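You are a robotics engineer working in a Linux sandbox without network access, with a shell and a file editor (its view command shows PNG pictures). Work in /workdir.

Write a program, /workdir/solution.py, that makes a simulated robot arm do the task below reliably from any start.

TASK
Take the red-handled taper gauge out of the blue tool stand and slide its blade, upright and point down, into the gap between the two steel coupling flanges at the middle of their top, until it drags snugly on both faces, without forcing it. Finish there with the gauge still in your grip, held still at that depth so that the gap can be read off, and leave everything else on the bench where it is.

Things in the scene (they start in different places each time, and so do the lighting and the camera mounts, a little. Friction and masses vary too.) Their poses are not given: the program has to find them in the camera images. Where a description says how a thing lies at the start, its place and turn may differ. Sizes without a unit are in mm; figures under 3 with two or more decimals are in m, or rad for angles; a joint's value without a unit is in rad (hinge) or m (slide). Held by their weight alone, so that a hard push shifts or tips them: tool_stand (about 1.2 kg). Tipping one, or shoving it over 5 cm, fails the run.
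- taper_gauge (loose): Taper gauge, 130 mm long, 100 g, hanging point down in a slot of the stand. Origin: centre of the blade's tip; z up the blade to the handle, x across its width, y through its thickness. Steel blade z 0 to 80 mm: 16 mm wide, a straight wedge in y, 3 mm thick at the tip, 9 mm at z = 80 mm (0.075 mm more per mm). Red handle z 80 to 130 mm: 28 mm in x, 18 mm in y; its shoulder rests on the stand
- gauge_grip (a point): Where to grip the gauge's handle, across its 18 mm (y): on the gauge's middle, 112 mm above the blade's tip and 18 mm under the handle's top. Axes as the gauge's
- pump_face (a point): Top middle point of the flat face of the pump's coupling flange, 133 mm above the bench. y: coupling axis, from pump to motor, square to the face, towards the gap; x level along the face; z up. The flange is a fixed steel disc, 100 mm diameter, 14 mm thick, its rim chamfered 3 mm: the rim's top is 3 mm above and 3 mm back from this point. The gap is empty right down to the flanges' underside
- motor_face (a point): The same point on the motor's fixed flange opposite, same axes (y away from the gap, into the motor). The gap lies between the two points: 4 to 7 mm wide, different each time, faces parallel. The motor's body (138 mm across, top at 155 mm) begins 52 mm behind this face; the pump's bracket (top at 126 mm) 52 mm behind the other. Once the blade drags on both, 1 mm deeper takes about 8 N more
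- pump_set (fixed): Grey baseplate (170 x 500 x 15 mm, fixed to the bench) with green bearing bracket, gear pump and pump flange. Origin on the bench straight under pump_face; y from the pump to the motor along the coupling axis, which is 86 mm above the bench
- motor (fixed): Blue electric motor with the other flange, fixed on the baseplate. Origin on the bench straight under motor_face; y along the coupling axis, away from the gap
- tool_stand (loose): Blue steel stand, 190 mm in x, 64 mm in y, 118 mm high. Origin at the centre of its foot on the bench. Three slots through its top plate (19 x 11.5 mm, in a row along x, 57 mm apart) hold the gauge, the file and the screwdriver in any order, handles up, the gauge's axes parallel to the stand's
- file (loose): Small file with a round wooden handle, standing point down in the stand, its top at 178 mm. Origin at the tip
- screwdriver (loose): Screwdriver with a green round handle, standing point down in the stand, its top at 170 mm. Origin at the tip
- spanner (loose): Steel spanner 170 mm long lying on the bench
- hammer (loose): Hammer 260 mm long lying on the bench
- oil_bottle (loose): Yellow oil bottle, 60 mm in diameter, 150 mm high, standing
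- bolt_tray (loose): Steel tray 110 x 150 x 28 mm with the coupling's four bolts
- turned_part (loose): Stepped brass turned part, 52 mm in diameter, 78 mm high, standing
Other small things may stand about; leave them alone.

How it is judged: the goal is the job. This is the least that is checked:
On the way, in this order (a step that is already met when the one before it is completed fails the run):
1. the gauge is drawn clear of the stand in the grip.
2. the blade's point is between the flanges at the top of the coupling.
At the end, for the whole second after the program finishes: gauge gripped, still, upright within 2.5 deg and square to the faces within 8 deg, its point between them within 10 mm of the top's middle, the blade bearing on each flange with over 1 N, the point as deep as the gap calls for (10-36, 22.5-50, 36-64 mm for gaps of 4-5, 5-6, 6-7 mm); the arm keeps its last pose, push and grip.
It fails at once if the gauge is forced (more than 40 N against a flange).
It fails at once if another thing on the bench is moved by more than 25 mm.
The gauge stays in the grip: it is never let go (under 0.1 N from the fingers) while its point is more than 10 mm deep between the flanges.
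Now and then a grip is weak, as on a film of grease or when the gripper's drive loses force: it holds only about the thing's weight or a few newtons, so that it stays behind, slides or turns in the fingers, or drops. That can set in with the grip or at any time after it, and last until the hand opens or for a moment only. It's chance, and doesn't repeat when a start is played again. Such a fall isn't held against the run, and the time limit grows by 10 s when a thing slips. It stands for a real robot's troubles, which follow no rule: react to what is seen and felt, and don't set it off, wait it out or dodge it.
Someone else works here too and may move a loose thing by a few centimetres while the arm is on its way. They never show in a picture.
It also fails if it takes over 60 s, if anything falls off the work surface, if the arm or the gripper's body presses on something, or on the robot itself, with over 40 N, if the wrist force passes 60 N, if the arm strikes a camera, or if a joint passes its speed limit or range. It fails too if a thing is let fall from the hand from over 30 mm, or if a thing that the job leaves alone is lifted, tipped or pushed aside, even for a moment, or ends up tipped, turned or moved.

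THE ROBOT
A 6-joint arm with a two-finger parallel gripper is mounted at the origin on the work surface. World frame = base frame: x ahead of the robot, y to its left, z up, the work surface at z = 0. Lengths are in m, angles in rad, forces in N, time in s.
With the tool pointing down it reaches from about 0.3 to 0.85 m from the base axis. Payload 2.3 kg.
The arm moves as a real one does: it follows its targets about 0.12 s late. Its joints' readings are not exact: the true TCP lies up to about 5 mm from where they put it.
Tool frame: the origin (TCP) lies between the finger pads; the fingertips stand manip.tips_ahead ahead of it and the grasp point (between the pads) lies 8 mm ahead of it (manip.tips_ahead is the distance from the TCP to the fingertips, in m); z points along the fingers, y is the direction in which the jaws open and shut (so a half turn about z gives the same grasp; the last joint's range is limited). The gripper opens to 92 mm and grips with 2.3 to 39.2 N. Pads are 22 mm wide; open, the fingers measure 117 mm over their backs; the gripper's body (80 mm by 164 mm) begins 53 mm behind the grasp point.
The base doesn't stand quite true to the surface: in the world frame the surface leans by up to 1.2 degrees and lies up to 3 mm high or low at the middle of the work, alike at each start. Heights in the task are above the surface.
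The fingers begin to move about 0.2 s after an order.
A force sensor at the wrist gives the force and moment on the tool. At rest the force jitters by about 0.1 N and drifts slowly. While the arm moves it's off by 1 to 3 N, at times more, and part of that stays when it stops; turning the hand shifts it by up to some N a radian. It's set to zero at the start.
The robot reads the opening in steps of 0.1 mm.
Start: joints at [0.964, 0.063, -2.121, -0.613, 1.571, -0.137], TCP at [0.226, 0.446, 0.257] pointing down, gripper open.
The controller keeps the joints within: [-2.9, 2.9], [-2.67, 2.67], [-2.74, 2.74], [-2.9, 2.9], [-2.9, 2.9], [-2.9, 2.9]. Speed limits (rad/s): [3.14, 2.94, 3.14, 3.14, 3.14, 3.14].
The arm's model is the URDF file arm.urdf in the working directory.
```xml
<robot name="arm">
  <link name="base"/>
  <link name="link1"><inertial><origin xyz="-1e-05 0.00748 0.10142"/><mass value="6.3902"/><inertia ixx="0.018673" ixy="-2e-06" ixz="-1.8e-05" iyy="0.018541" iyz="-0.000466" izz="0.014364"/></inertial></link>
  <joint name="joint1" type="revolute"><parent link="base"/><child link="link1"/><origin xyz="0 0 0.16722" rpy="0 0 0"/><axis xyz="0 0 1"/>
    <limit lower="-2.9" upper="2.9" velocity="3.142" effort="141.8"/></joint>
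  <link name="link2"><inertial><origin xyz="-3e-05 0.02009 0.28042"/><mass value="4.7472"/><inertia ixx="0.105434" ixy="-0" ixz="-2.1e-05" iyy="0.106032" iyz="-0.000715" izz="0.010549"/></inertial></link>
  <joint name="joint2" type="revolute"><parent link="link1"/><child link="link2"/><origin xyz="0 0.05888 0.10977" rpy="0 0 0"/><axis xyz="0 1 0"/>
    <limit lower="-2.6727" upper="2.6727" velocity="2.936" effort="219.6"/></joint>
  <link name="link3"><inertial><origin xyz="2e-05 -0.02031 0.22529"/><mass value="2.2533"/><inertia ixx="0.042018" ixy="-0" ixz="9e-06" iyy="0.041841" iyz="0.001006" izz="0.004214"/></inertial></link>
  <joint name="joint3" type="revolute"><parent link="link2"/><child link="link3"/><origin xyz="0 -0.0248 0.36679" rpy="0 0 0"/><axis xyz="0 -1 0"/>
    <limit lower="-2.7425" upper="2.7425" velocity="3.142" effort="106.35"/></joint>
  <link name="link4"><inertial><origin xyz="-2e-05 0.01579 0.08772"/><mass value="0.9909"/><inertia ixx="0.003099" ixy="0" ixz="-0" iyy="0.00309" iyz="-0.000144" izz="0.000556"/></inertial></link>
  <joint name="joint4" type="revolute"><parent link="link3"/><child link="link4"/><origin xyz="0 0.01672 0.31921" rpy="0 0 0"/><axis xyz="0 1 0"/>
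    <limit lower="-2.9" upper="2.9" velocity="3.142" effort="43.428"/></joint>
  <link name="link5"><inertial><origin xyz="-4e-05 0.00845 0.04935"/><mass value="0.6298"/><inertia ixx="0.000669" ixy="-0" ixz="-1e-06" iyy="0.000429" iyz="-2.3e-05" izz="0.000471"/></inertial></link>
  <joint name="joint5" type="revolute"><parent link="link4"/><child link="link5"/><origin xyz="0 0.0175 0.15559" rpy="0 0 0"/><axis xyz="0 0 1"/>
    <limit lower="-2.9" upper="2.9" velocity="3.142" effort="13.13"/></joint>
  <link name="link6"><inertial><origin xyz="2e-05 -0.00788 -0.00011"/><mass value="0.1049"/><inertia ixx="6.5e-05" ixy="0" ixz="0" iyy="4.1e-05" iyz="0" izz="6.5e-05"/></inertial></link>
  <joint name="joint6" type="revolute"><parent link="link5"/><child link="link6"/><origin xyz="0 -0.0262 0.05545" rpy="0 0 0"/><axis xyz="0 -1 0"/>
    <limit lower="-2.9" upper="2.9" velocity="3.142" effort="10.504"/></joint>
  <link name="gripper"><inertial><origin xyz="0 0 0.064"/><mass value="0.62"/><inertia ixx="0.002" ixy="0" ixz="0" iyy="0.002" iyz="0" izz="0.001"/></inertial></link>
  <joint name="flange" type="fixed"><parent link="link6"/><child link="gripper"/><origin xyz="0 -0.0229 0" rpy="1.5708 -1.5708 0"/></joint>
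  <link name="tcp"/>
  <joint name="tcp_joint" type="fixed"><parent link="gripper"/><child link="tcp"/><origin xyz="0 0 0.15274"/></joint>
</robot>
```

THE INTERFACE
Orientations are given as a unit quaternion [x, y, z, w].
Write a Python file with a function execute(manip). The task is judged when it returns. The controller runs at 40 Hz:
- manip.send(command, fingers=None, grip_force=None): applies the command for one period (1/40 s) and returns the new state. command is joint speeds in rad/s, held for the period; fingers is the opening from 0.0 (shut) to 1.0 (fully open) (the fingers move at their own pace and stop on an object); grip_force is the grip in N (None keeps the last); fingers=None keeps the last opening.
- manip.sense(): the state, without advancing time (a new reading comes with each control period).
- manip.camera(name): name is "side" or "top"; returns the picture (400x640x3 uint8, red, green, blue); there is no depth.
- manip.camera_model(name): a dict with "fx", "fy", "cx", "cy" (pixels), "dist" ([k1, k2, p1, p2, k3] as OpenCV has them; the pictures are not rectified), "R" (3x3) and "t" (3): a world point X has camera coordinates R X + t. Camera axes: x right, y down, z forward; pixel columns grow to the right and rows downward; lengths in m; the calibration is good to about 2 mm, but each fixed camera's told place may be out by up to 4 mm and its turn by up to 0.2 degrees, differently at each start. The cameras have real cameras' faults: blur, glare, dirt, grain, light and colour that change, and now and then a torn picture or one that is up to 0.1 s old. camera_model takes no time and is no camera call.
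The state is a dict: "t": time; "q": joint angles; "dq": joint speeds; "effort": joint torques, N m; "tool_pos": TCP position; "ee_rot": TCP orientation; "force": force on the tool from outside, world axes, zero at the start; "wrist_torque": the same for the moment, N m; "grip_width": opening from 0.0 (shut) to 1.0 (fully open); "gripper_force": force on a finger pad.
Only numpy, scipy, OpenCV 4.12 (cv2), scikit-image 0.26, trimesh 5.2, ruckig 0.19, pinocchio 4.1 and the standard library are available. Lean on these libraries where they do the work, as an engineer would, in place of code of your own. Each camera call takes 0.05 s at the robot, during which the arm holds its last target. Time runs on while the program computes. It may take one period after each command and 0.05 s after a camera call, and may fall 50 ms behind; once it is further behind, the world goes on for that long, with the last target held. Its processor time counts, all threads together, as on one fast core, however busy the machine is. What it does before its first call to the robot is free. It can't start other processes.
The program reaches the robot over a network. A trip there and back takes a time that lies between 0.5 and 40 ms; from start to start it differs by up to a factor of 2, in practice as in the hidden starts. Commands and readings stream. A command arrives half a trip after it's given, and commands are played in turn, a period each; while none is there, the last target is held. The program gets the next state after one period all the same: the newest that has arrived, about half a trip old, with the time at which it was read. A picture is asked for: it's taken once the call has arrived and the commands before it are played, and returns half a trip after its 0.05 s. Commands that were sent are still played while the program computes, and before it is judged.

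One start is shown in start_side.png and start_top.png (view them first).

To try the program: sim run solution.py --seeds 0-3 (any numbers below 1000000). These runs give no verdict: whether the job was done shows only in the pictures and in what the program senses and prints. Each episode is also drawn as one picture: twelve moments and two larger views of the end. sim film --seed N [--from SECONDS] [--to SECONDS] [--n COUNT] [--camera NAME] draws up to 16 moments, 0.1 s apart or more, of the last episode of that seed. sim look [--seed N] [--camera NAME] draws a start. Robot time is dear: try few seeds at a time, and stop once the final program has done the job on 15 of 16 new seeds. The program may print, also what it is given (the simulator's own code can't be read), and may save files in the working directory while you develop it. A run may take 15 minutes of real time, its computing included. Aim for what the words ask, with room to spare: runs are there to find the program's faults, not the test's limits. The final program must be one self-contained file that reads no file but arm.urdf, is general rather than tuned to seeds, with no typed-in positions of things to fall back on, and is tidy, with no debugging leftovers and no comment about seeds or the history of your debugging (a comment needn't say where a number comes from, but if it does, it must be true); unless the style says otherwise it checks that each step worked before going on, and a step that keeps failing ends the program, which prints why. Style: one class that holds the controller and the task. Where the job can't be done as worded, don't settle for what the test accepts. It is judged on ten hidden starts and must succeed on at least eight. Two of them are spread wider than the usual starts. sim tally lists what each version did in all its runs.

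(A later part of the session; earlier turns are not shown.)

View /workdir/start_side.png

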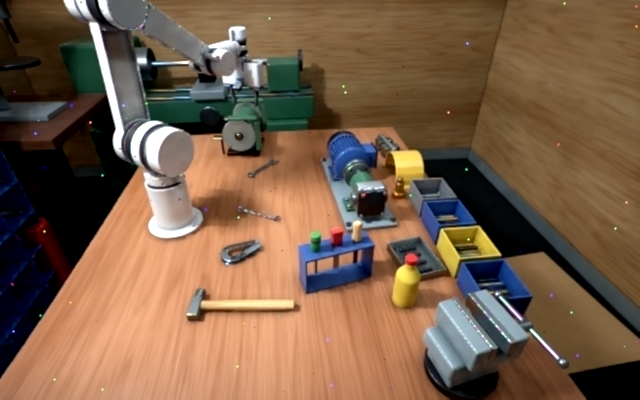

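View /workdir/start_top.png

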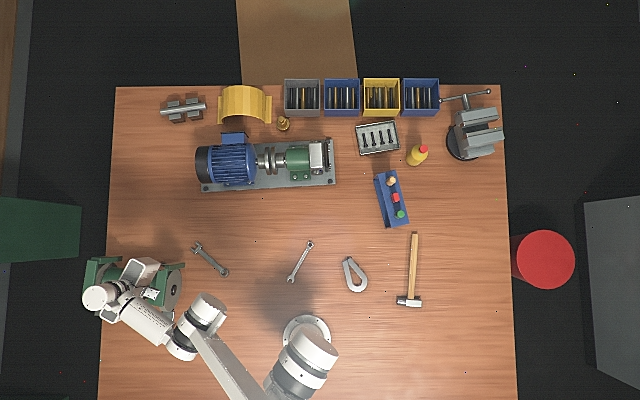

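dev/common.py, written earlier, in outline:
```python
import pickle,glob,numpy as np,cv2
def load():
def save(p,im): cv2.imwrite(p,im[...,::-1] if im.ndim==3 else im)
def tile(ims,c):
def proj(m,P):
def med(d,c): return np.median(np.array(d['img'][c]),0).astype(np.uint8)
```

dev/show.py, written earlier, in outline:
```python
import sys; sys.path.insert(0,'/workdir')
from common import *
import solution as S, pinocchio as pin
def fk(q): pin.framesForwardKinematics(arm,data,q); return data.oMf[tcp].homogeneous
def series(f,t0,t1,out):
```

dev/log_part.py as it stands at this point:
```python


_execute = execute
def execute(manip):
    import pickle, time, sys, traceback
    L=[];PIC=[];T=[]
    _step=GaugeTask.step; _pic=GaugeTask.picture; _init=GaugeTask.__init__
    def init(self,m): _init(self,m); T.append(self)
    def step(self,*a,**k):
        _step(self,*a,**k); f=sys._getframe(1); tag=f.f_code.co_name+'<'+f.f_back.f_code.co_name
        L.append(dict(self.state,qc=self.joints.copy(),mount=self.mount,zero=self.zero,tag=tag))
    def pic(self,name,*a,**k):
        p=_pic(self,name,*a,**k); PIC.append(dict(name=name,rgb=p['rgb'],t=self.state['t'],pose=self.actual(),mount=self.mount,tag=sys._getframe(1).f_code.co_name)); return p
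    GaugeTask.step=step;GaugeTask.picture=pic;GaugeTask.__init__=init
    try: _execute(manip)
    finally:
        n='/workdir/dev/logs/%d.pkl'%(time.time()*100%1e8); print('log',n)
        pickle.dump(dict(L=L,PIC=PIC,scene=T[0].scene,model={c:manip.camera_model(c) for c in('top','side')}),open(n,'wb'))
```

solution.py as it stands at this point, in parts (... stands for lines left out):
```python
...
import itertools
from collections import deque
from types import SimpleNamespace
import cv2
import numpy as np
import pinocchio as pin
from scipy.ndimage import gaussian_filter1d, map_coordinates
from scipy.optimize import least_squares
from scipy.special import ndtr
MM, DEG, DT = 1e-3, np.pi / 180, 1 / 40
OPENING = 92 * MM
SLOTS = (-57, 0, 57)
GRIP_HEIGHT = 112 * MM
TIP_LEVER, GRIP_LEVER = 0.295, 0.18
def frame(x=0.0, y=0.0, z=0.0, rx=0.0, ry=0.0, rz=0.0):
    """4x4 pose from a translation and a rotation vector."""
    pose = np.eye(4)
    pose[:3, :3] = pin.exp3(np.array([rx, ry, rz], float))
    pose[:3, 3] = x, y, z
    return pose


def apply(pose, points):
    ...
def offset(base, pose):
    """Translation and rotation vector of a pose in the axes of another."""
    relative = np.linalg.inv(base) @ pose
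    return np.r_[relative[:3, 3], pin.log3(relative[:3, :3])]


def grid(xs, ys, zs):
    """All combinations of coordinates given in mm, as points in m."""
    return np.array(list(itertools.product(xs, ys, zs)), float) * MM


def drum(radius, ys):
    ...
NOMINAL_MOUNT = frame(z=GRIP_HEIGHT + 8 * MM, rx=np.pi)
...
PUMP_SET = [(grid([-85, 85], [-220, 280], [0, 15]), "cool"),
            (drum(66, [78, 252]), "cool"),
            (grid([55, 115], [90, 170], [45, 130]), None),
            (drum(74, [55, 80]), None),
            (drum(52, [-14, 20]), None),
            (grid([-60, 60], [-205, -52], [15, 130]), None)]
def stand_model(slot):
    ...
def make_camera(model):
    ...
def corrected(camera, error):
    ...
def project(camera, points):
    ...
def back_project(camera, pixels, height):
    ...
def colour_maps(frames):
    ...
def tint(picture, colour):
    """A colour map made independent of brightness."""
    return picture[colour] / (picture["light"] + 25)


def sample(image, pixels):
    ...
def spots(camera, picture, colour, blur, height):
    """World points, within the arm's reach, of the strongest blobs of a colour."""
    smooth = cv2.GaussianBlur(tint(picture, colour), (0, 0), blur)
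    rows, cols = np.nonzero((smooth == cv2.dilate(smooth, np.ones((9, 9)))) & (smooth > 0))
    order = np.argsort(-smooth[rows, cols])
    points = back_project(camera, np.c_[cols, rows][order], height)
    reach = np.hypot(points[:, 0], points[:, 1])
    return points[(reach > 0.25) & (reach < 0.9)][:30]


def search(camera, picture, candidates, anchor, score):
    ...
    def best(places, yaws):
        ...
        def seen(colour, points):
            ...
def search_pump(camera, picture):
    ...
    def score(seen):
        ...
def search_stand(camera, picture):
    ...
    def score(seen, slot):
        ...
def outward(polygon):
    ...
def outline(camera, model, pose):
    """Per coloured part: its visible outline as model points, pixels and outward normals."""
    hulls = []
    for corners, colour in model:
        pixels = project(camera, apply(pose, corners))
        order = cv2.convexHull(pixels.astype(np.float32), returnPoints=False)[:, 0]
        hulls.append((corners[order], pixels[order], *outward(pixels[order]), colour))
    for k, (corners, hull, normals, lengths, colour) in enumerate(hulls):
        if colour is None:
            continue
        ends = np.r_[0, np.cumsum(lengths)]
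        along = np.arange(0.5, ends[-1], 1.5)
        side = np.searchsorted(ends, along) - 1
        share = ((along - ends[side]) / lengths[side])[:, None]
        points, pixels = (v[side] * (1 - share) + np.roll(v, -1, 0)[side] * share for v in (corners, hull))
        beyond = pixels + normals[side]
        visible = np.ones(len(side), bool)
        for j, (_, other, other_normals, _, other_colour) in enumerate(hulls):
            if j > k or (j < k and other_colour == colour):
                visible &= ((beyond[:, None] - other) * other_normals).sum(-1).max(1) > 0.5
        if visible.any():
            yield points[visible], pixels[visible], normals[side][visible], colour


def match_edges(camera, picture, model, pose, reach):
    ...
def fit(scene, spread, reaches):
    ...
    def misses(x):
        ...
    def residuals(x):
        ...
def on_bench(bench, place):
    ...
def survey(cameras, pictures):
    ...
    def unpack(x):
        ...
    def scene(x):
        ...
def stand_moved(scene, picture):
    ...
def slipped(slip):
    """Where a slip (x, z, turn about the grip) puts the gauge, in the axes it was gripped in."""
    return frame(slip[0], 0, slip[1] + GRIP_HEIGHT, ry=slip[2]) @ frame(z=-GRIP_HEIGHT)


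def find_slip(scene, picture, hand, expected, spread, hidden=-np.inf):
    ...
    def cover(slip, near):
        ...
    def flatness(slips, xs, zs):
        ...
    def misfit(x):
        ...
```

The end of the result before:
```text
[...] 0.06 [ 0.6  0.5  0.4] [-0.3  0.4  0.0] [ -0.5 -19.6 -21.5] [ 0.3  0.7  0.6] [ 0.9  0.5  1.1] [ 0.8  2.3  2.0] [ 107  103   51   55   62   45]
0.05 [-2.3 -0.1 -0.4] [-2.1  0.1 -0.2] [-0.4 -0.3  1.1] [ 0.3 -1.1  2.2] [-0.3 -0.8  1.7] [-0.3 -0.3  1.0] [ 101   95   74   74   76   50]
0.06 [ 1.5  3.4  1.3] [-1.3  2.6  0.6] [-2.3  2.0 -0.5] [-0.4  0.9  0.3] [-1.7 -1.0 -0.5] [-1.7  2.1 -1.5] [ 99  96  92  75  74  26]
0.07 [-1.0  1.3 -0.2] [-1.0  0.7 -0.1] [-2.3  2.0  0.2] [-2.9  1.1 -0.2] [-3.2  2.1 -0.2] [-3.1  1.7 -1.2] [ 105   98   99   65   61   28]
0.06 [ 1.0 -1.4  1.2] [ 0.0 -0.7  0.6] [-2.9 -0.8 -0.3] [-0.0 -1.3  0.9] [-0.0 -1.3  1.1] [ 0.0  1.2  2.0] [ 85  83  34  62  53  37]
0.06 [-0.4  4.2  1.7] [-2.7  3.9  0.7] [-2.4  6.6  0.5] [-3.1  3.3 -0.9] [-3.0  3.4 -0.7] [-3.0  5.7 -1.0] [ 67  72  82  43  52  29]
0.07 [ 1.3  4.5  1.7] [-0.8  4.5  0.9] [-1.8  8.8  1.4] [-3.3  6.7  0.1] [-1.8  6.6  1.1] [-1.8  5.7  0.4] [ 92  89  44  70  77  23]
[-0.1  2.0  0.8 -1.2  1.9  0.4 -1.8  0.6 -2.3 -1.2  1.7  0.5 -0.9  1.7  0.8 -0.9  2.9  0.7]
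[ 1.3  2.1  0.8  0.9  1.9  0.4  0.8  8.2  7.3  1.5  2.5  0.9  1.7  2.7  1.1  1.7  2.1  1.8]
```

```bash
cd /workdir; ls . dev dev/logs; cd dev; python -c "
from common import *
np.set_printoptions(precision=2,suppress=True,linewidth=200)
for c in('top','side'):
  R=[]
  for d in load():
    im=np.mean(d['img'][c],0).astype(np.float32)[90:330,170:520];Y=im@np.float32([.299,.587,.114]);C=im[...,2]-im[...,0];r=[]
    for ax in(1,0):
      a,b=[cv2.GaussianBlur(np.abs(np.gradient(x,axis=ax)),(0,0),.8) for x in(Y,C)]
      s=[np.corrcoef(a.ravel(),np.roll(b,-k,ax).ravel())[0,1] for k in range(-2,3)];i=int(np.clip(np.argmax(s),1,3))
      r.append(i-2+.5*(s[i-1]-s[i+1])/(s[i-1]-2*s[i]+s[i+1]))
    R.append(r)
  print(c,np.mean(R,0),np.std(R,0))
"
```

```text
.:
arm.urdf
dev
pics
solution.py
start_side.png
start_top.png

dev:
cap.py
cap_0_32729.pkl
cap_10_63485.pkl
cap_11_64419.pkl
cap_12_65039.pkl
cap_13_65357.pkl
cap_14_69400.pkl
cap_15_70389.pkl
cap_16_70752.pkl
cap_17_71090.pkl
cap_1_33113.pkl
cap_2_52655.pkl
cap_3_53245.pkl
cap_4_53358.pkl
cap_5_53366.pkl
cap_6_58095.pkl
cap_7_58758.pkl
cap_8_59208.pkl
cap_9_59373.pkl
common.py
exp1.py
exp1_949856.pkl
exp1_950062.pkl
exp2.py
exp3.py
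fits.pkl
log_part.py
logs
old
show.py
sim1d.py
t1.py
t2.py
t3.py
t4.py
task_part.py
vis.py
vision_part.py

dev/logs:
22027447.pkl
22027774.pkl
22027775.pkl
22027954.pkl
22031972.pkl
22032277.pkl
22032443.pkl
22033031.pkl
top [ 0.04 -0.06] [0.04 0.04]
side [ 0.14 -0.16] [0.12 0.1 ]
```

```bash
cd /workdir; cat > solution.py <<'E'
"""Take the taper gauge from its stand and slide it snugly into the coupling's gap.

The cameras place the stand and the pump set to within a few mm, which is not enough
for a 4 mm gap. The rest is done by feel: the hand centres itself on the handle, the
blade touches the pump's flange from behind and from above, and it then follows the
faces down until it drags. The side camera checks how the gauge sits in the fingers.
"""
import itertools
from collections import deque
from types import SimpleNamespace

import cv2
import numpy as np
import pinocchio as pin
from scipy.ndimage import gaussian_filter1d, map_coordinates
from scipy.optimize import least_squares
from scipy.special import ndtr

MM, DEG, DT = 1e-3, np.pi / 180, 1 / 40

# The things; lengths without MM are in mm.
SLOTS = (-57, 0, 57)
GRIP_HEIGHT = 112 * MM      # blade's point to the grip
REST_HEIGHT = 38 * MM       # bench to the point of the gauge in the stand
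FACE_HEIGHT = 133 * MM      # bench to the top of a flange's face
FLANGE, CHAMFER, MEAN_GAP = 14 * MM, 3 * MM, 5.5 * MM

# The robot.
FULL_OPENING, READY_OPENING, GRIP_FORCE = 92 * MM, 54 * MM, 39.0
TIP_LEVER, GRIP_LEVER = 0.295, 0.18     # wrist sensor to the blade's point and to the grip
MAX_JOINT_SPEED = 2.3
CARRY_HEIGHT = 0.2                      # of the blade's point; clears everything on the way

SNUG = 5.5                              # N of drag along the blade
ATTEMPTS = 5


# ---------------------------------------------------------------- geometry

def frame(x=0.0, y=0.0, z=0.0, rx=0.0, ry=0.0, rz=0.0):
    """4x4 pose from a translation and a rotation vector."""
    pose = np.eye(4)
    pose[:3, :3] = pin.exp3(np.array([rx, ry, rz], float))
    pose[:3, 3] = x, y, z
    return pose


def apply(pose, points):
    return points @ pose[:3, :3].T + pose[:3, 3]


def offset(base, pose):
    """Translation and rotation vector of a pose in the axes of another."""
    relative = np.linalg.inv(base) @ pose
    return np.r_[relative[:3, 3], pin.log3(relative[:3, :3])]


def slipped(slip):
    """Where a slip (x, z, turn about the grip) puts the gauge, in the axes it was gripped in."""
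    return frame(slip[0], 0, slip[1] + GRIP_HEIGHT, ry=slip[2]) @ frame(z=-GRIP_HEIGHT)


def beyond(value, band):
    """The part of a value that lies outside a dead band."""
    return value - np.clip(value, -band, band)


def grid(xs, ys, zs):
    """All combinations of coordinates given in mm, as points in m."""
    return np.array(list(itertools.product(xs, ys, zs)), float) * MM


def drum(radius, ys):
    """Cylinder about the coupling's axis."""
    angles = np.linspace(0, 2 * np.pi, 24, endpoint=False)
    return np.vstack([grid([radius * np.cos(a)], ys, [86 + radius * np.sin(a)]) for a in angles])


# A model is a list of convex parts (corners, colour). A part hides those before it;
# one without a colour only hides.
PUMP_SET = [(grid([-85, 85], [-220, 280], [0, 15]), "cool"),    # baseplate
            (drum(66, [78, 252]), "cool"),                      # motor
            (grid([55, 115], [90, 170], [45, 130]), None),      # terminal box
            (drum(74, [55, 80]), None),                         # motor's end shield
            (drum(52, [-14, 20]), None),                        # coupling
            (grid([-60, 60], [-205, -52], [15, 130]), None)]    # bracket and pump


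def stand_model(slot):
    plates = [grid([-95, 95], [-32, 32], [0, 5]), grid([-95, -91], [-32, 32], [0, 118]),
              grid([91, 95], [-32, 32], [0, 118]), grid([-95, 95], [-32, 32], [113, 118])]
    tools = [grid([x - 12, x + 12], [-12, 12], [118, 178]) for x in SLOTS if x != slot]
    handle = grid([slot - 14, slot + 14], [-9, 9], [118, 168])
    return [(plate, "cool") for plate in plates] + [(tool, None) for tool in tools] + [(handle, "red")]


# ---------------------------------------------------- cameras and pictures

def make_camera(model):
    view = np.eye(4)
    view[:3, :3], view[:3, 3] = model["R"], model["t"]
    matrix = np.array([[model["fx"], 0, model["cx"]], [0, model["fy"], model["cy"]], [0, 0, 1]])
    return SimpleNamespace(matrix=matrix, dist=np.array(model["dist"], float), view=view)


def remounted(camera, error):
    return SimpleNamespace(matrix=camera.matrix, dist=camera.dist, view=frame(*error) @ camera.view)


def project(camera, points):
    """As cv2.projectPoints, without the cost of its Jacobian."""
    local = apply(camera.view, points)
    x, y = local[..., 0] / local[..., 2], local[..., 1] / local[..., 2]
    k1, k2, p1, p2, k3 = camera.dist
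    r = x * x + y * y
    radial = 1 + r * (k1 + r * (k2 + r * k3))
    bent = np.stack([x * radial + 2 * p1 * x * y + p2 * (r + 2 * x * x),
                     y * radial + 2 * p2 * x * y + p1 * (r + 2 * y * y)], -1)
    return bent * np.diag(camera.matrix)[:2] + camera.matrix[:2, 2]


def back_project(camera, pixels, height):
    rays = cv2.undistortPoints(pixels.reshape(-1, 1, 2).astype(float), camera.matrix, camera.dist)[:, 0]
    world = np.linalg.inv(camera.view)
    rays = np.c_[rays, np.ones(len(rays))] @ world[:3, :3].T
    return world[:3, 3] + rays * ((height - world[2, 3]) / rays[:, 2:])


def colour_maps(frames):
    """Colour-opponent maps of a stack of frames, evened for flicker and rid of outliers."""
    stack = np.array(frames, np.float32)
    level = stack.mean(axis=(1, 2, 3), keepdims=True) + 1
    stack *= np.median(level) / level
    rgb = (stack.sum(0) - stack.max(0) - stack.min(0)) / (len(stack) - 2)
    r, g, b = np.moveaxis(rgb, -1, 0)
    return {"rgb": rgb, "light": (r + g + b) / 3, "cool": b - r, "blue": b - np.maximum(r, g),
            "green": g - np.maximum(r, b), "red": r - g - np.abs(g - b)}


def tint(picture, colour):
    """A colour map made independent of brightness."""
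    return picture[colour] / (picture["light"] + 25)


def sample(image, pixels):
    return map_coordinates(image, [pixels[..., 1], pixels[..., 0]], order=1, mode="nearest")


# ------------------------------------------- rough search in the top picture

def spots(camera, picture, colour, blur, height):
    """World points, within the arm's reach, of the strongest blobs of a colour."""
    smooth = cv2.GaussianBlur(tint(picture, colour), (0, 0), blur)
    rows, cols = np.nonzero(smooth == cv2.dilate(smooth, np.ones((9, 9))))
    order = np.argsort(-smooth[rows, cols])
    points = back_project(camera, np.c_[cols, rows][order], height)
    reach = np.hypot(points[:, 0], points[:, 1])
    return points[(reach > 0.25) & (reach < 0.9)][:30]


def search(camera, picture, candidates, anchor, score):
    """Best (score, [x, y, yaw]) of a thing whose anchor point lies near one of the candidates."""
    def best(places, yaws):
        turns = np.array([frame(rz=yaw)[:3, :3] for yaw in yaws])
        origins = places[:, None] - turns @ anchor

        def seen(colour, points):
            world = origins[:, :, None] + points @ turns.transpose(0, 2, 1)
            return sample(tint(picture, colour), project(camera, world))

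        scores = score(seen)
        i, j = np.unravel_index(scores.argmax(), scores.shape)
        return scores[i, j], places[i], np.r_[origins[i, j, :2], yaws[j]]

    _, spot, place = best(candidates, np.arange(-180, 180, 4) * DEG)
    near = np.arange(-25, 26, 5)
    value, _, place = best(spot + grid(near, near, [0]), place[2] + np.arange(-24, 25, 1.5) * DEG)
    return value, place


def search_pump(camera, picture):
    """Place of the green bracket in line with the blue motor on a grey plate."""
    def score(seen):
        along, across = np.linspace(-210, 270, 13), [-60, -20, 20, 60]
        inside = np.r_[grid([-76, 76], along, [15]), grid(across, [-211], [15])]
        outside = np.r_[grid([-98, 98], along, [15]), grid(across, [-232], [15])]
        plate = (seen("cool", inside).clip(None, 0.1) - seen("cool", outside).clip(None, 0.1)).mean(-1)
        bracket = seen("green", grid([-20, 0, 20], [-120, -90, -60], [120])).mean(-1)
        motor = seen("blue", grid([-45, 0, 45], [75, 130, 190], [140])).mean(-1)
        return plate.clip(0) * np.sqrt((bracket.clip(0) + 0.01) * (motor.clip(0) + 0.01))

    anchor = np.array([0, -90, 110]) * MM
    return search(camera, picture, spots(camera, picture, "green", 4, anchor[2]), anchor, score)[1]


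def search_stand(camera, picture):
    """Place of the blue plate with the red handle in it, and that handle's slot."""
    def search_slot(slot):
        def score(seen):
            along = np.linspace(-85, 85, 7)
            around = np.r_[grid(along, [-42, 42], [118]), grid([-110, 110], [-20, 0, 20], [118])]
            plate = seen("blue", grid(along, [-24, 24], [118])).mean(-1) - seen("blue", around).mean(-1)
            gauge = seen("red", grid([slot], [0], [160]))[..., 0]
            screwdriver = seen("green", grid([x for x in SLOTS if x != slot], [0], [160])).max(-1)
            return plate.clip(0) * gauge.clip(0) * (screwdriver.clip(0) + 0.1)

        return *search(camera, picture, handles, np.array([slot, 0, 160]) * MM, score), slot

    handles = spots(camera, picture, "red", 1.5, 160 * MM)
    # The first slot is the last one of a stand turned half round.
    return max(map(search_slot, SLOTS[1:]), key=lambda found: found[0])[1:]


# ------------------------------------------- outline fit in both pictures

def outline(camera, model, pose):
    """Per coloured part: its visible outline as model points, pixels and outward normals."""
    hulls = []
    for corners, colour in model:
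        pixels = project(camera, apply(pose, corners))
        order = cv2.convexHull(pixels.astype(np.float32), returnPoints=False)[:, 0]
        sides = np.roll(pixels[order], -1, 0) - pixels[order]
        lengths = np.linalg.norm(sides, axis=1) + 1e-9
        normals = np.c_[sides[:, 1], -sides[:, 0]] / lengths[:, None]
        hulls.append((corners[order], pixels[order], normals, lengths, colour))
    for k, (corners, hull, normals, lengths, colour) in enumerate(hulls):
        if colour is None:
            continue
        ends = np.r_[0, np.cumsum(lengths)]
        along = np.arange(0.5, ends[-1], 1.5)
        side = np.searchsorted(ends, along) - 1
        share = ((along - ends[side]) / lengths[side])[:, None]
        points, pixels = (v[side] * (1 - share) + np.roll(v, -1, 0)[side] * share for v in (corners, hull))
        outside = pixels + normals[side]
        visible = np.ones(len(side), bool)
        for j, (_, other, other_normals, _, other_colour) in enumerate(hulls):
            if j > k or (j < k and other_colour == colour):
                visible &= ((outside[:, None] - other) * other_normals).sum(-1).max(1) > 0.5
        if visible.any():
            yield points[visible], pixels[visible], normals[side][visible], colour


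def match_edges(camera, picture, model, pose, reach):
    """Strongest colour edge within `reach` pixels of each outline point: points, pixels, normals, weights."""
    steps = np.arange(-reach - 1, reach + 1.01, 0.25)
    matches = [(np.empty((0, 3)), np.empty((0, 2)), np.empty((0, 2)), np.empty(0))]
    for points, pixels, normals, colour in outline(camera, model, pose):
        profile = sample(picture[colour], pixels[:, None] + steps[:, None] * normals[:, None])
        drop = -4 * gaussian_filter1d(profile, 3, axis=1, order=1, mode="nearest")
        best = drop[:, 4:-4].argmax(1) + 4
        before, peak, after = (drop[np.arange(len(best)), best + i] for i in (-1, 0, 1))
        found = (peak >= before) & (peak >= after) & (peak > 2)
        shift = steps[best] + 0.125 * (before - after) / np.minimum(before - 2 * peak + after, -1e-6)
        weights = found * np.clip(peak / max(np.percentile(peak, 70), 2), 0, 1)
        matches.append((points, pixels + (shift * found)[:, None] * normals, normals, weights))
    return [np.concatenate(column) for column in zip(*matches)]


def fit_outlines(sightings, spread):
    """Fit x so that sightings(x), a list of (camera, picture, model, pose), lies on the colour edges.

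    `spread` is the prior deviation of x about zero. Returns x and, per sighting,
    the share of the outline that fits.
    """
    def misses(x):
        return [((project(camera, apply(pose, points)) - pixels) * normals).sum(1)
                for (camera, _, _, pose), (points, pixels, normals, _) in zip(sightings(x * spread), matches)]

    def residuals(x):
        miss, scale = np.concatenate(misses(x)), reach / 4
        cauchy = np.sign(miss) * scale * np.sqrt(np.log1p((miss / scale) ** 2))
        return np.r_[np.concatenate([match[3] for match in matches]) * cauchy / 0.8, x]

    x = np.zeros(len(spread))
    for reach in (8, 5, 3, 2, 1.5):
        matches = [match_edges(*sighting, reach) for sighting in sightings(x * spread)]
        x = least_squares(residuals, x, x_scale="jac", ftol=1e-3, max_nfev=8).x
    fitting = [(np.abs(miss) < 1) & (match[3] > 0.2) for miss, match in zip(misses(x), matches)]
    return x * spread, [fits.sum() / max(len(fits), 1) for fits in fitting]


def survey(cameras, pictures):
    """Fit the bench's lean, the pump set, the stand and the mounts of the (top, side) cameras together.

    Returns None if either thing isn't found.
    """
    def flat(place):
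        return frame(place[0], place[1], rz=place[2])

    def unpack(x):
        bench = frame(*middle, *x[:3]) @ frame(*-middle)
        return ([remounted(camera, error) for camera, error in zip(cameras, x[9:].reshape(2, 6))],
                [bench @ flat(pump + x[3:6]), bench @ flat(stand + x[6:9])])

    def sightings(x):
        mounted, poses = unpack(x)
        return [(*view, *thing) for view in zip(mounted, pictures) for thing in zip(models, poses)]

    pump = search_pump(cameras[0], pictures[0])
    stand, slot = search_stand(cameras[0], pictures[0])
    middle = (pump[:2] + stand[:2]) / 2
    screen = apply(np.linalg.inv(flat(pump)) @ flat(stand), grid([-103, 103], [-40, 40], [0, 150]))
    models = PUMP_SET + [(screen, None)], stand_model(slot)
    spread = np.array([2 * MM, 0.7 * DEG, 0.7 * DEG] + [20 * MM, 20 * MM, 5 * DEG] * 2
                      + ([2.5 * MM] * 3 + [0.1 * DEG] * 3) * 2)
    x, (pump_top, stand_top, _, stand_side) = fit_outlines(sightings, spread)
    if pump_top < 0.6 or stand_top + stand_side < 1.2:
        return None
    (_, side), (pump, stand) = unpack(x)
    rest = stand @ frame(slot * MM, 0, REST_HEIGHT)
    if rest[:3, 0] @ pump[:3, 0] < 0:
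        rest = rest @ frame(rz=np.pi)
    return SimpleNamespace(face=pump @ frame(z=FACE_HEIGHT), stand=stand, rest=rest, side=side, backdrop=pictures[1])


# ------------------------------------------- checks with the side camera

def stand_moved(scene, picture):
    """Whether the stand has left the place where the survey saw it."""
    corners = project(scene.side, apply(scene.stand, grid([-100, 100], [-35, 35], [0, 110])))
    reach, margin = 20, 100
    before, now = (np.pad(tint(p, "cool"), margin) for p in (scene.backdrop, picture))
    (left, top), (right, bottom) = (end.astype(int) + margin for end in (corners.min(0), corners.max(0)))
    match = cv2.matchTemplate(now[top - reach:bottom + reach, left - reach:right + reach],
                              before[top:bottom, left:right], cv2.TM_CCOEFF_NORMED)
    _, likeness, _, place = cv2.minMaxLoc(match)
    return likeness < 0.4 or np.abs(np.subtract(place, reach)).max() > 1


def gauge_in_stand(scene, picture):
    """Whether the handle's place is about as red as the survey saw it."""
    pixels = project(scene.side, apply(scene.rest, grid([-8, 0, 8], [0], [90, 100, 110])))
    before, now = (sample(tint(p, "red"), pixels).mean() for p in (scene.backdrop, picture))
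    return now > 0.3 * before


def below_fingers(scene, picture, hand, lowest):
    """The picture and the survey's backdrop, resampled in the gauge's plane from `lowest` mm up to the fingers."""
    eye = offset(hand, np.linalg.inv(scene.side.view))[:3] - [0, 0, 60 * MM]
    skew, pitch = np.abs(eye[[0, 2]] / eye[1])
    xs, zs = np.arange(-70, 71, 2), np.arange(lowest, 100 - 24 * pitch, 2)
    points = grid(xs, [0], zs)
    pixels = project(scene.side, apply(hand, points))
    now, before = (np.stack([sample(p["rgb"][..., c], pixels) for c in range(3)], -1)
                   for p in (picture, scene.backdrop))
    before *= np.median((now + 5) / (before + 5), axis=0)
    noise = 0.08 * now.mean() + 3
    return SimpleNamespace(points=points, shape=(len(xs), len(zs)), now=now / noise, before=before / noise,
                           skew=skew, pitch=pitch, blur=0.5 * np.linalg.norm(eye) / scene.side.matrix[0, 0])


def search_slip(patch, expected, spread):
    """The slip, on a grid, at which one flat colour best replaces the backdrop; None if it does so nowhere."""
    def misfits(xs, zs):
        """Per slip: how badly the backdrop, and one flat colour, explain these points of the gauge."""
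        x, _, z = (grid(xs, [0], zs) - [0, 0, GRIP_HEIGHT]).T
        sin, cos = np.sin(slips[:, 2:]), np.cos(slips[:, 2:])
        places = slips[:, :1] + x * cos + z * sin, slips[:, 1:2] - x * sin + z * cos + GRIP_HEIGHT
        cells = [np.rint((place - first) / (2 * MM)).astype(int) for place, first in zip(places, patch.points[0, ::2])]
        inside = np.all([(cell >= 0) & (cell < size) for cell, size in zip(cells, patch.shape)], axis=0)
        index = np.ravel_multi_index(cells, patch.shape, mode="clip")
        colours = patch.now[index]
        flat = (colours * inside[..., None]).sum(1, keepdims=True) / inside.sum(1).clip(1)[:, None, None]
        return [(np.log1p(((colours - guess) ** 2).sum(-1)) * inside).sum(1) for guess in (patch.before[index], flat)]

    steps = [np.arange(-(s // d), s // d + 1) * d for s, d in zip(spread, (2 * MM, 3 * MM, 1.5 * DEG))]
    changes = np.array(list(itertools.product(*steps)))
    slips = expected + changes
    along = np.arange(3, 75, 6)
    blade = np.subtract(*misfits([-5, 5], along))
    handle = np.subtract(*misfits([-10, -3, 3, 10], [80]))
    score = blade + handle.clip(0) - 0.3 * misfits([-14, 14], along[:-1])[0]
    score[(np.abs(changes) > [5 * MM, 7 * MM, 3.5 * DEG]).any(1)] *= 0.7
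    return slips[score.argmax()] if score.max() > 8 else None


def refine_slip(patch, start, expected, spread):
    """Fit the slip by laying an evenly coloured blade and handle over the backdrop."""
    def misfit(change):
        x, _, z = apply(np.linalg.inv(slipped(start + change * unit)), points).T
        handle = (ndtr((14 * MM + 8 * MM * patch.skew - np.abs(x)) / patch.blur)
                  * ndtr((z - 80 * MM + 6 * MM * patch.pitch) / patch.blur))
        blade = (ndtr((8 * MM + (1.5 * MM + 0.0375 * z) * patch.skew - np.abs(x)) / patch.blur)
                 * ndtr(z / patch.blur + 0.3) * (1 - handle))
        errors = []
        for now, before in zip(patch.now[near].T, patch.before[near].T):
            behind = before * (1 - blade - handle)
            layers = np.c_[handle, blade, blade * points[:, 2], behind, behind * points[:, 2]]
            shades = np.linalg.lstsq(layers * weights[:, None], now * weights, rcond=None)[0]
            errors.append(layers @ shades - now)
        return np.array(errors)

    def residuals(change):
        return np.r_[(misfit(change) * weights).ravel(), 10 * (start + change * unit - expected) / spread]

    local = apply(np.linalg.inv(slipped(start)), patch.points)
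    near = (np.abs(local[:, 0]) < 24 * MM) & (local[:, 2] > -14 * MM)
    points, weights = patch.points[near], np.ones(near.sum())
    unit, change = np.array([MM, MM, DEG]), np.zeros(3)
    for _ in range(3):
        change = least_squares(residuals, change, ftol=1e-3, max_nfev=6).x
        weights = 1 / np.sqrt(1 + (misfit(change) ** 2).sum(0))
    return start + change * unit


def find_slip(scene, picture, hand, expected, spread, lowest=-50):
    """The gauge's slip from the pose `hand`, within `spread` of `expected`; None if it isn't seen."""
    patch = below_fingers(scene, picture, hand, lowest)
    start = search_slip(patch, expected, spread)
    return None if start is None else refine_slip(patch, start, expected, spread)


# ------------------------------------------------------ controller and task

class GaugeTask:
    """Poses are the gauge's: origin at the blade's point, z up the blade, y through its thickness.

    A step that fails raises RuntimeError; run() backs off and tries again.
    """

    def __init__(self, manip):
        self.manip = manip
        self.arm = pin.buildModelFromUrdf("arm.urdf")
        self.data = self.arm.createData()
        self.tcp = self.arm.getFrameId("tcp")
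        self.state = manip.sense()
        self.joints = np.array(self.state["q"])                 # the joints' targets
        self.grip = frame(z=GRIP_HEIGHT + 8 * MM, rx=np.pi)     # the TCP in the gauge's axes, as gripped
        self.slip = np.zeros(3)         # slip in the fingers that the poses allow for
        self.sighted = np.zeros(3)      # slip as last seen, the camera's error included
        self.shift = np.zeros(3)        # from where the joints put a thing to where the cameras see it
        self.readings = deque(maxlen=12)
        self.zero = np.zeros(6)
        self.carrying = False
        self.scene = None
        self.gap = None                 # top middle of the gap, once felt

    # ---- controller

    def mount(self):
        return np.linalg.inv(slipped(self.slip)) @ self.grip

    def tool_at(self, joints):
        pin.framesForwardKinematics(self.arm, self.data, joints)
        return frame(*self.shift) @ self.data.oMf[self.tcp].homogeneous

    def target(self):
        return self.tool_at(self.joints) @ np.linalg.inv(self.mount())

    def actual(self):
        return self.tool_at(np.array(self.state["q"])) @ np.linalg.inv(self.mount())

    def width(self):
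        return self.state["grip_width"] * FULL_OPENING

    def firm(self):
        return self.state["gripper_force"] > GRIP_FORCE / 2

    def step(self, pose, opening=None):
        """Drive towards a pose for one period."""
        goal, joints = pose @ self.mount(), self.joints.copy()
        for _ in range(2):
            jacobian = pin.computeFrameJacobian(self.arm, self.data, joints, self.tcp, pin.LOCAL)
            joints += np.linalg.solve(jacobian, offset(self.tool_at(joints), goal))
        if (np.abs(joints) > self.arm.upperPositionLimit - 0.02).any():
            raise RuntimeError("the pose is out of the arm's reach")
        speeds = (joints - self.joints) / DT
        speeds /= max(1.0, np.abs(speeds).max() / MAX_JOINT_SPEED)
        self.joints = self.joints + speeds * DT
        fingers = None if opening is None else opening / FULL_OPENING
        self.state = self.manip.send(speeds, fingers=fingers, grip_force=GRIP_FORCE)
        self.readings.append(np.r_[self.state["force"], self.state["wrist_torque"]])
        if self.carrying and self.width() < 14 * MM:
            self.carrying = False
            raise RuntimeError("the gauge slipped out of the fingers")

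    def hold(self, seconds, opening=None):
        pose = self.target()
        for _ in range(round(seconds / DT)):
            self.step(pose, opening)

    def tare(self):
        self.hold(0.45)
        self.zero = np.mean(self.readings, 0)

    def load(self, lever=TIP_LEVER, count=3):
        """Force (x, y, z) and twist (about z) of a contact `lever` below the wrist sensor.

        The sideways forces come from the moments, which stay clean while the arm moves.
        """
        wrench = np.mean(list(self.readings)[-count:], 0) - self.zero
        force, moment = wrench.reshape(2, 3) @ self.target()[:3, :3]
        return np.array([-moment[1] / lever, moment[0] / lever, force[2], moment[2]])

    def path(self, goal, speed):
        """Poses along a straight minimum-jerk move at a mean speed."""
        start = self.target()
        way = offset(start, goal)
        count = round(max(0.4, np.linalg.norm(way[:3]) / speed, np.linalg.norm(way[3:]) / 0.6) / DT)
        for u in np.arange(1, count + 1) / count:
            yield start @ frame(*way * u ** 3 * (10 - 15 * u + 6 * u * u))

    def move(self, goal, speed, opening=None):
        for pose in self.path(goal, speed):
            self.step(pose, opening)

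    def slide(self, distance, speed, limit):
        """Move along the blade, yielding sideways. Returns False if more than `limit` N resisted."""
        aside, sense = np.zeros(2), np.sign(distance)
        for pose in self.path(self.target() @ frame(z=distance), speed):
            load = self.load()
            if -sense * load[2] > limit:
                self.move(self.actual() @ frame(z=-sense * 3 * MM), speed)
                return False
            aside += np.clip(beyond(load[:2], 0.15) * 4 * MM, -6 * MM, 6 * MM) * DT
            self.step(pose @ frame(*aside))
        return True

    def touch(self, direction, distance, threshold):
        """Creep in a direction until `threshold` N resist. Returns the pose of the contact, or None."""
        self.tare()
        start, direction = self.target(), np.array(direction)
        for travel in np.arange(0, distance, 10 * MM * DT):
            self.step(start @ frame(*direction * travel))
            if -self.load()[:3] @ direction > threshold:
                contact = self.actual()
                self.step(start @ frame(*direction * (travel - 2 * MM)))
                return contact
        return None

    def picture(self, name, count=5):
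        return colour_maps([self.manip.camera(name) for _ in range(count)])

    # ---- seeing

    def look(self):
        """Find the pump set and the stand."""
        names = "top", "side"
        cameras = [make_camera(self.manip.camera_model(name)) for name in names]
        for _ in range(3):
            scene = survey(cameras, [self.picture(name) for name in names])
            if scene is not None:
                self.scene = scene
                return
        raise RuntimeError("the pump set, or the stand with the gauge in it, is not to be seen")

    def facing(self, pose):
        """A pose turned so that the blade shows its flat to the side camera."""
        eye = offset(pose, np.linalg.inv(self.scene.side.view))
        return pose @ frame(rz=np.arctan(-eye[0] / eye[1]))

    def hand(self):
        """Where the gauge would be had it not slipped."""
        return self.actual() @ np.linalg.inv(slipped(self.slip))

    def check_grip(self, play):
        """Look at the gauge in the fingers and allow for a slip. Returns whether there was one.

        `play` is how far its grip may lie to the side of where it was last seen.
        """
        self.hold(0.3)
        expected = np.r_[self.sighted[0], self.slip[1:]]
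        seen = find_slip(self.scene, self.picture("side"), self.hand(), expected, np.array([play, 30 * MM, 21 * DEG]))
        if seen is None:
            return False
        self.sighted = seen
        change = seen - self.slip
        turned, slid = abs(change[2]) > 2.2 * DEG, abs(change[1] - 2 * MM) > 7 * MM
        self.slip = self.slip + [0, change[1] * slid, beyond(change[2], 0.7 * DEG) * turned]
        return turned or slid

    # ---- fetching the gauge

    def fetch(self):
        """Take the gauge from the stand, or from the gap if it was left there, and lift it clear."""
        self.slip, self.sighted = np.zeros(3), np.zeros(3)
        if self.gap is not None and self.reach_gap():
            self.grasp()
            self.lift(25)
            return
        self.reach_stand()
        self.grasp()
        self.lift(6)
        self.move(self.facing(self.target()), 0.1)
        if self.check_grip(12 * MM) or not self.firm():
            self.put_back()
            raise RuntimeError("the grip was weak; the gauge is back in the stand")

    def reach_stand(self):
        """Bring the open fingers round the handle, looking again if the stand has been moved."""
        for _ in range(3):
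            above = self.scene.rest @ frame(z=90 * MM)
            self.move(above, 0.33, READY_OPENING)
            self.tare()
            picture = self.picture("side", 3)
            if not stand_moved(self.scene, picture) and gauge_in_stand(self.scene, picture):
                if self.slide(-90 * MM, 0.07, 4) and not stand_moved(self.scene, self.picture("side", 3)):
                    return
                self.move(self.target() @ frame(z=90 * MM), 0.1)
            print("The stand or the gauge isn't where it was; looking again.")
            out_of_view = frame(0.05, -0.42, 0.16)
            out_of_view[:3, :3] = above[:3, :3]
            self.move(out_of_view, 0.33)
            self.hold(0.2)
            self.look()
        raise RuntimeError("the fingers don't get round the handle")

    def reach_gap(self):
        """Bring the open fingers round the handle of a gauge standing in the gap. False if none does."""
        shallowest = self.gap @ frame(z=-10 * MM)
        self.move(self.gap @ frame(z=70 * MM), 0.2, READY_OPENING)
        self.hold(0.2)
        slip = find_slip(self.scene, self.picture("side"), shallowest, np.array([0, -24 * MM, 0]),
                         np.array([20 * MM, 27 * MM, 15 * DEG]), lowest=18)
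        if slip is None:
            return False
        self.move(shallowest @ slipped(slip) @ frame(z=60 * MM), 0.1)
        self.tare()
        return self.slide(-60 * MM, 0.05, 4)

    def grasp(self):
        """Close slowly, centring the hand on the handle as soon as one finger meets it."""
        seen_at = self.target()
        for _ in range(3):
            self.tare()
            pose, opening, centred = self.target(), 44 * MM, False
            while opening > 10 * MM and not self.firm():
                opening -= 16 * MM * DT
                self.step(pose, opening)
                push, room = self.load(GRIP_LEVER)[1], self.width() / 2 - 9 * MM
                if not centred and abs(push) > 0.12 and room > 2 * MM:
                    pose, centred = pose @ frame(y=np.copysign(room, push)), True
                    self.move(pose, 0.02)
            self.hold(0.3, opening=0)
            if self.firm() and abs(self.width() - 18 * MM) < 2 * MM:
                self.shift = self.shift + seen_at[:3, 3] - self.target()[:3, 3]
                self.carrying = True
                return
            self.hold(0.5, READY_OPENING)
        raise RuntimeError("the fingers get no firm grip on the handle")

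    def lift(self, limit):
        """Rise along the blade to the carrying height, pulling with at most `limit` N."""
        rise = CARRY_HEIGHT - self.target()[2, 3]
        if rise > 0 and not self.slide(rise, 0.08, limit):
            raise RuntimeError("the gauge is stuck")

    def put_back(self):
        """Return the gauge to its slot and let go, so that it can be gripped afresh."""
        rest = self.scene.rest
        self.lift(25)
        self.move(self.facing(rest @ frame(z=CARRY_HEIGHT - REST_HEIGHT)), 0.2)
        self.check_grip(12 * MM)
        if stand_moved(self.scene, self.picture("side", 3)):
            raise RuntimeError("the stand has been moved, so the gauge can't go back in")
        aim = -(slipped(self.sighted) - slipped(self.slip))[0, 3]
        for aside in aim + np.array([0, -2, 2, -4, 4]) * MM:
            self.move(rest @ frame(aside, 0, 90 * MM), 0.08)
            if self.touch([0, 0, -1], 18 * MM, 1.0) is None:
                if not self.slide(-62 * MM, 0.04, 3.5):
                    raise RuntimeError("the blade jams in the slot")
                self.touch([0, 0, -1], 18 * MM, 1.0)
                self.carrying = False
                self.hold(0.7, READY_OPENING)
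                return
            self.move(self.target() @ frame(z=8 * MM), 0.03)
        raise RuntimeError("the blade doesn't find the slot")

    # ---- gauging the gap

    def carry(self):
        """Bring the gauge above the coupling. Returns pump_face, moved sideways by the arm's error there."""
        face = self.scene.face
        for _ in range(3):
            self.move(self.facing(face @ frame(y=-35 * MM, z=45 * MM)), 0.22)
            settled = not self.check_grip(5 * MM)
            if self.slip[1] < -18 * MM or abs(self.slip[2]) > 15 * DEG or not self.firm():
                break
            if settled:
                return face @ frame(x=-(slipped(self.sighted) - slipped(self.slip))[0, 3])
        self.put_back()
        raise RuntimeError("the gauge was loose in the fingers; it is back in the stand")

    def feel_gap(self, face):
        """Touch the pump's flange from behind and from above. Returns the top middle of the gap."""
        self.move(face @ frame(y=-35 * MM, z=18 * MM), 0.06)
        self.tare()
        self.slide(-30 * MM, 0.035, 3)
        if offset(face, self.target())[2] > -4 * MM:
            raise RuntimeError("the blade doesn't get down behind the pump's flange")
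        back = self.touch([0, 1, 0], 35 * MM, 0.15)
        if back is None:
            raise RuntimeError("the back of the pump's flange isn't felt")
        half_blade = 1.8 * MM
        face = face @ frame(y=offset(face, back)[1] + half_blade + FLANGE)
        self.move(self.target() @ frame(y=-2 * MM), 0.03)
        self.move(face @ frame(y=-FLANGE - 5 * MM, z=15 * MM), 0.05)
        self.move(face @ frame(y=-FLANGE / 2, z=15 * MM), 0.04)
        rim = self.touch([0, 0, -1], 24 * MM, 1.0)
        if rim is None:
            raise RuntimeError("the rim of the pump's flange isn't felt")
        face = face @ frame(z=offset(face, rim)[2] - CHAMFER)
        self.move(face @ frame(y=-FLANGE / 2, z=7 * MM), 0.03)
        return face @ frame(y=MEAN_GAP / 2)

    def seat(self):
        """Lower the blade into the gap, following the faces and squaring up to them, until it drags."""
        self.move(self.gap @ frame(z=7 * MM), 0.03)
        self.tare()
        depth, aside, turn, pressed, calm = -7 * MM, 0.0, 0.0, 0.0, 0.0
        for _ in range(round(22 / DT)):
            _, side, push, twist = self.load(TIP_LEVER - depth)
            drag = push - 0.5 * abs(side)       # what rubbing on one face alone can't account for
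            if drag > 1.4 and depth < 5 * MM:
                raise RuntimeError("the blade's point meets the flanges instead of the gap")
            if depth > 70 * MM:
                break
            # The force stays low over some mm only if the handle gives way in the fingers.
            giving = pressed > 7 * MM
            slack = 1.5 if calm else 1.0
            snug = drag > 1.2 if giving else push * slack > SNUG and drag > 2.5
            if snug and abs(side) < (0.4 * push if giving else 2 * slack) and abs(twist) < 0.02 * slack:
                calm += DT
                if calm > 0.8:
                    return push
                self.step(self.target())
                continue
            calm = 0.0
            speed = np.interp(drag, [0.6, 1.5, SNUG - 1, SNUG + 1.5], [7, 2, 1, 0]) * MM * (not (giving and snug))
            depth += speed * DT
            pressed = pressed + speed * DT if drag > 1.2 else 0.0
            aside += beyond(side, 0.15) * 0.25 * MM * DT
            if drag > 0.8:
                turn = np.clip(turn + beyond(twist, 0.006) * 20 * DEG * DT, -4 * DEG, 4 * DEG)
            self.step(self.gap @ frame(0, aside + beyond(side, 0.15) * 0.1 * MM, -depth, rz=turn))
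        raise RuntimeError("the blade doesn't come to drag evenly on both faces")

    def check_upright(self):
        """Make sure that the gauge hasn't turned in the fingers on its way in."""
        hand = self.hand()
        hidden = -offset(self.gap, hand)[2] / MM + 14
        if hidden > 72:
            return
        seen = find_slip(self.scene, self.picture("side"), hand, self.sighted,
                         np.array([1 * MM, 30 * MM, 12 * DEG]), hidden)
        if seen is not None and min(abs(seen[2] - self.sighted[2]), abs(seen[2] - self.slip[2])) > 3.5 * DEG:
            raise RuntimeError("the gauge has turned in the fingers")
        self.hold(0.1)

    def run(self):
        self.look()
        if self.scene.face[0, 0] < 0:
            self.grip = frame(rz=np.pi) @ self.grip     # the same grasp, with the last joint in range
        for _ in range(ATTEMPTS):
            try:
                if not self.carrying:
                    self.fetch()
                self.gap = self.feel_gap(self.carry())
                push = self.seat()
                self.check_upright()
            except RuntimeError as trouble:
                print(f"At {self.state['t']:.1f} s: {trouble}.")
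                self.back_off()
            else:
                depth = -offset(self.gap, self.actual())[2] / MM
                print(f"The gauge drags with {push:.1f} N, the hand {depth:.0f} mm down from the gap's top.")
                return
        raise RuntimeError(f"{ATTEMPTS} attempts have failed")

    def back_off(self):
        """Rise clear of everything, with the gauge if it is still held."""
        try:
            self.hold(0.5, None if self.carrying else READY_OPENING)
            self.lift(25)
        except RuntimeError as trouble:
            print(f"While backing off: {trouble}.")


def execute(manip):
    cv2.setNumThreads(1)
    try:
        GaugeTask(manip).run()
    except RuntimeError as trouble:
        print(f"Giving up: {trouble}.")
E
cat > dev/log_part.py <<'E'


_execute = execute
def execute(manip):
    import pickle, time, sys
    global find_slip, stand_moved
    np.set_printoptions(precision=1,suppress=True)
    L=[];PIC=[];T=[]
    _step=GaugeTask.step; _pic=GaugeTask.picture; _init=GaugeTask.__init__; _fs=find_slip; _feel=GaugeTask.feel_gap; _grasp=GaugeTask.grasp
    def init(self,m): _init(self,m); T.append(self)
    def step(self,*a,**k):
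        f=sys._getframe(1); tags=[]
        while f.f_code.co_name not in('run','execute'): tags.append(f.f_code.co_name); f=f.f_back
        self.tag='<'.join(tags)
        _step(self,*a,**k)
        L.append(dict(self.state,qc=self.joints.copy(),mount=self.mount(),shift=self.shift,zero=self.zero,tag=self.tag))
    def pic(self,name,*a,**k):
        p=_pic(self,name,*a,**k); PIC.append(dict(name=name,rgb=p['rgb'],t=self.state['t'],pose=self.hand(),tag=sys._getframe(1).f_code.co_name)); return p
    def find_slip(*a,**k):
        r=_fs(*a,**k); print('  %.1f seen'%T[0].state['t'],sys._getframe(1).f_code.co_name,None if r is None else r*[1e3,1e3,57.3]); return r
    def feel(self,face):
        g=_feel(self,face); print('  gap',offset(self.scene.face,g)[:3]*1e3,'shift',self.shift*1e3); return g
    GaugeTask.step=step;GaugeTask.picture=pic;GaugeTask.__init__=init;GaugeTask.feel_gap=feel
    try: _execute(inject(manip,T) if 'inject' in globals() else manip)
    finally:
        t=T[0]
        if t.gap is not None:
            t.hold(1.0); print('  end',offset(t.gap,t.actual())*[1e3,1e3,1e3,57.3,57.3,57.3],t.load(.26,12)*[1,1,1,100],'gf %.1f'%t.state['gripper_force']); t.picture('side')
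        n='/workdir/dev/logs/%d.pkl'%(time.time()*100%1e8); print('  log',n)
        pickle.dump(dict(L=L,PIC=PIC,scene=t.scene,gap=t.gap),open(n,'wb'))
E
mkdir -p dev/old3; mv dev/logs/* dev/old3; cd dev; cat > t5.py <<'E'
from show import *
import time
np.set_printoptions(precision=1,suppress=True,linewidth=220,sign=' ',floatmode='fixed')
u=np.array([1e3,1e3,57.3]);A=[];cm=lambda p:S.colour_maps([p['rgb']]*3)
for d in load():
    t=time.process_time();w=S.survey([S.make_camera(d['model'][c]) for c in('top','side')],[S.colour_maps(d['img'][c]) for c in('top','side')]);print(w is not None,'%.2f'%(time.process_time()-t),end=' ')
print()
for f in sorted(glob.glob('old3/*')):
    D=pickle.load(open(f,'rb'));sc=D['scene'];sc.rest=sc.stand@S.frame(sc.slot/1e3,0,.038);face=sc.pump@S.frame(z=.133);R=[]
    P=[p for p in D['PIC'] if p['tag']=='inspect'];Q=[p for p in D['PIC'] if p['tag']=='run']
    s0=S.find_slip(sc,cm(P[1]),P[1]['pose'],np.zeros(3),np.array([12,30,21])/u)
    R=[S.find_slip(sc,cm(p),p['pose'],np.array([s0[0],0,0]),np.array([5,30,21])/u) for p in P[2:5]]
    e=S.find_slip(sc,cm(P[5]),P[5]['pose'],R[1],np.array([1,30,12])/u,14-S.offset(face,P[5]['pose'])[2]*1e3)
    empty=S.find_slip(sc,cm(P[2]),face@S.frame(z=-.01),np.array([0,-24,0])/u,np.array([20,27,15])/u,18)
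    print(*[r*u if r is not None else None for r in [s0]+R+[e,empty]],[int(S.stand_moved(sc,cm(p))) for p in Q+P[:1]],[int(S.gauge_in_stand(sc,cm(p))) for p in Q[:1]+P[:3]])
E
OMP_NUM_THREADS=1 python t5.py
```

```text
True 0.31 True 0.28 True 0.29 True 0.30 True 0.30 True 0.30 True 0.27 True 0.27 True 0.32 True 0.27 True 0.28 True 0.27 True 0.28 True 0.26 True 0.27 True 0.29 True 0.26 True 0.27 
[-1.7  3.9  0.8] [-1.9  5.7  0.6] [-0.8  3.6  0.7] [ 0.8  3.9  1.8] [-0.8  5.1  1.6] None [0, 0, 0] [1, 0, 0, 0]
[-0.3  0.4  0.0] [ 0.4 -0.4  0.8] [ 0.2  0.6  0.5] [ 0.6  0.3  0.9] [ 0.1  2.4  1.3] [-24.7 -30.3  10.7] [0, 0, 0] [1, 0, 0, 0]
[-2.1  0.1 -0.2] [-0.8 -0.5  0.8] [-0.3 -1.2  1.8] [-0.6 -0.9  1.4] [-0.3 -1.1  1.1] None [0, 0, 0] [1, 0, 0, 0]
[-1.3  2.6  0.6] [-2.3  2.0 -0.4] [-0.7  0.9  0.1] [-1.6 -1.0 -0.4] [-0.7  2.2 -0.1] None [0, 0, 0] [1, 0, 0, 0]
[-1.0  0.7 -0.1] [-2.1  2.0  0.3] [-2.5  1.1  0.1] [-2.7  1.9  0.1] [-2.5  1.9 -0.4] None [0, 0, 0] [1, 0, 0, 0]
[ 0.0 -0.7  0.6] [-1.2 -0.7  0.9] [-0.0 -1.3  0.9] [-0.1 -1.3  1.0] [ 0.0  1.2  2.0] None [0, 0, 0] [1, 0, 0, 0]
[-2.7  3.9  0.7] [-2.6  6.6  0.4] [-3.2  3.3 -1.0] [-3.1  3.4 -0.8] [-3.2  5.8 -1.1] None [0, 0, 0] [1, 0, 0, 0]
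[-0.8  4.5  0.9] [-1.6  8.8  1.6] [-2.8  6.7  0.6] [-1.6  6.6  1.3] [-2.8  5.7 -0.6] None [0, 0, 0] [1, 0, 0, 0]
```

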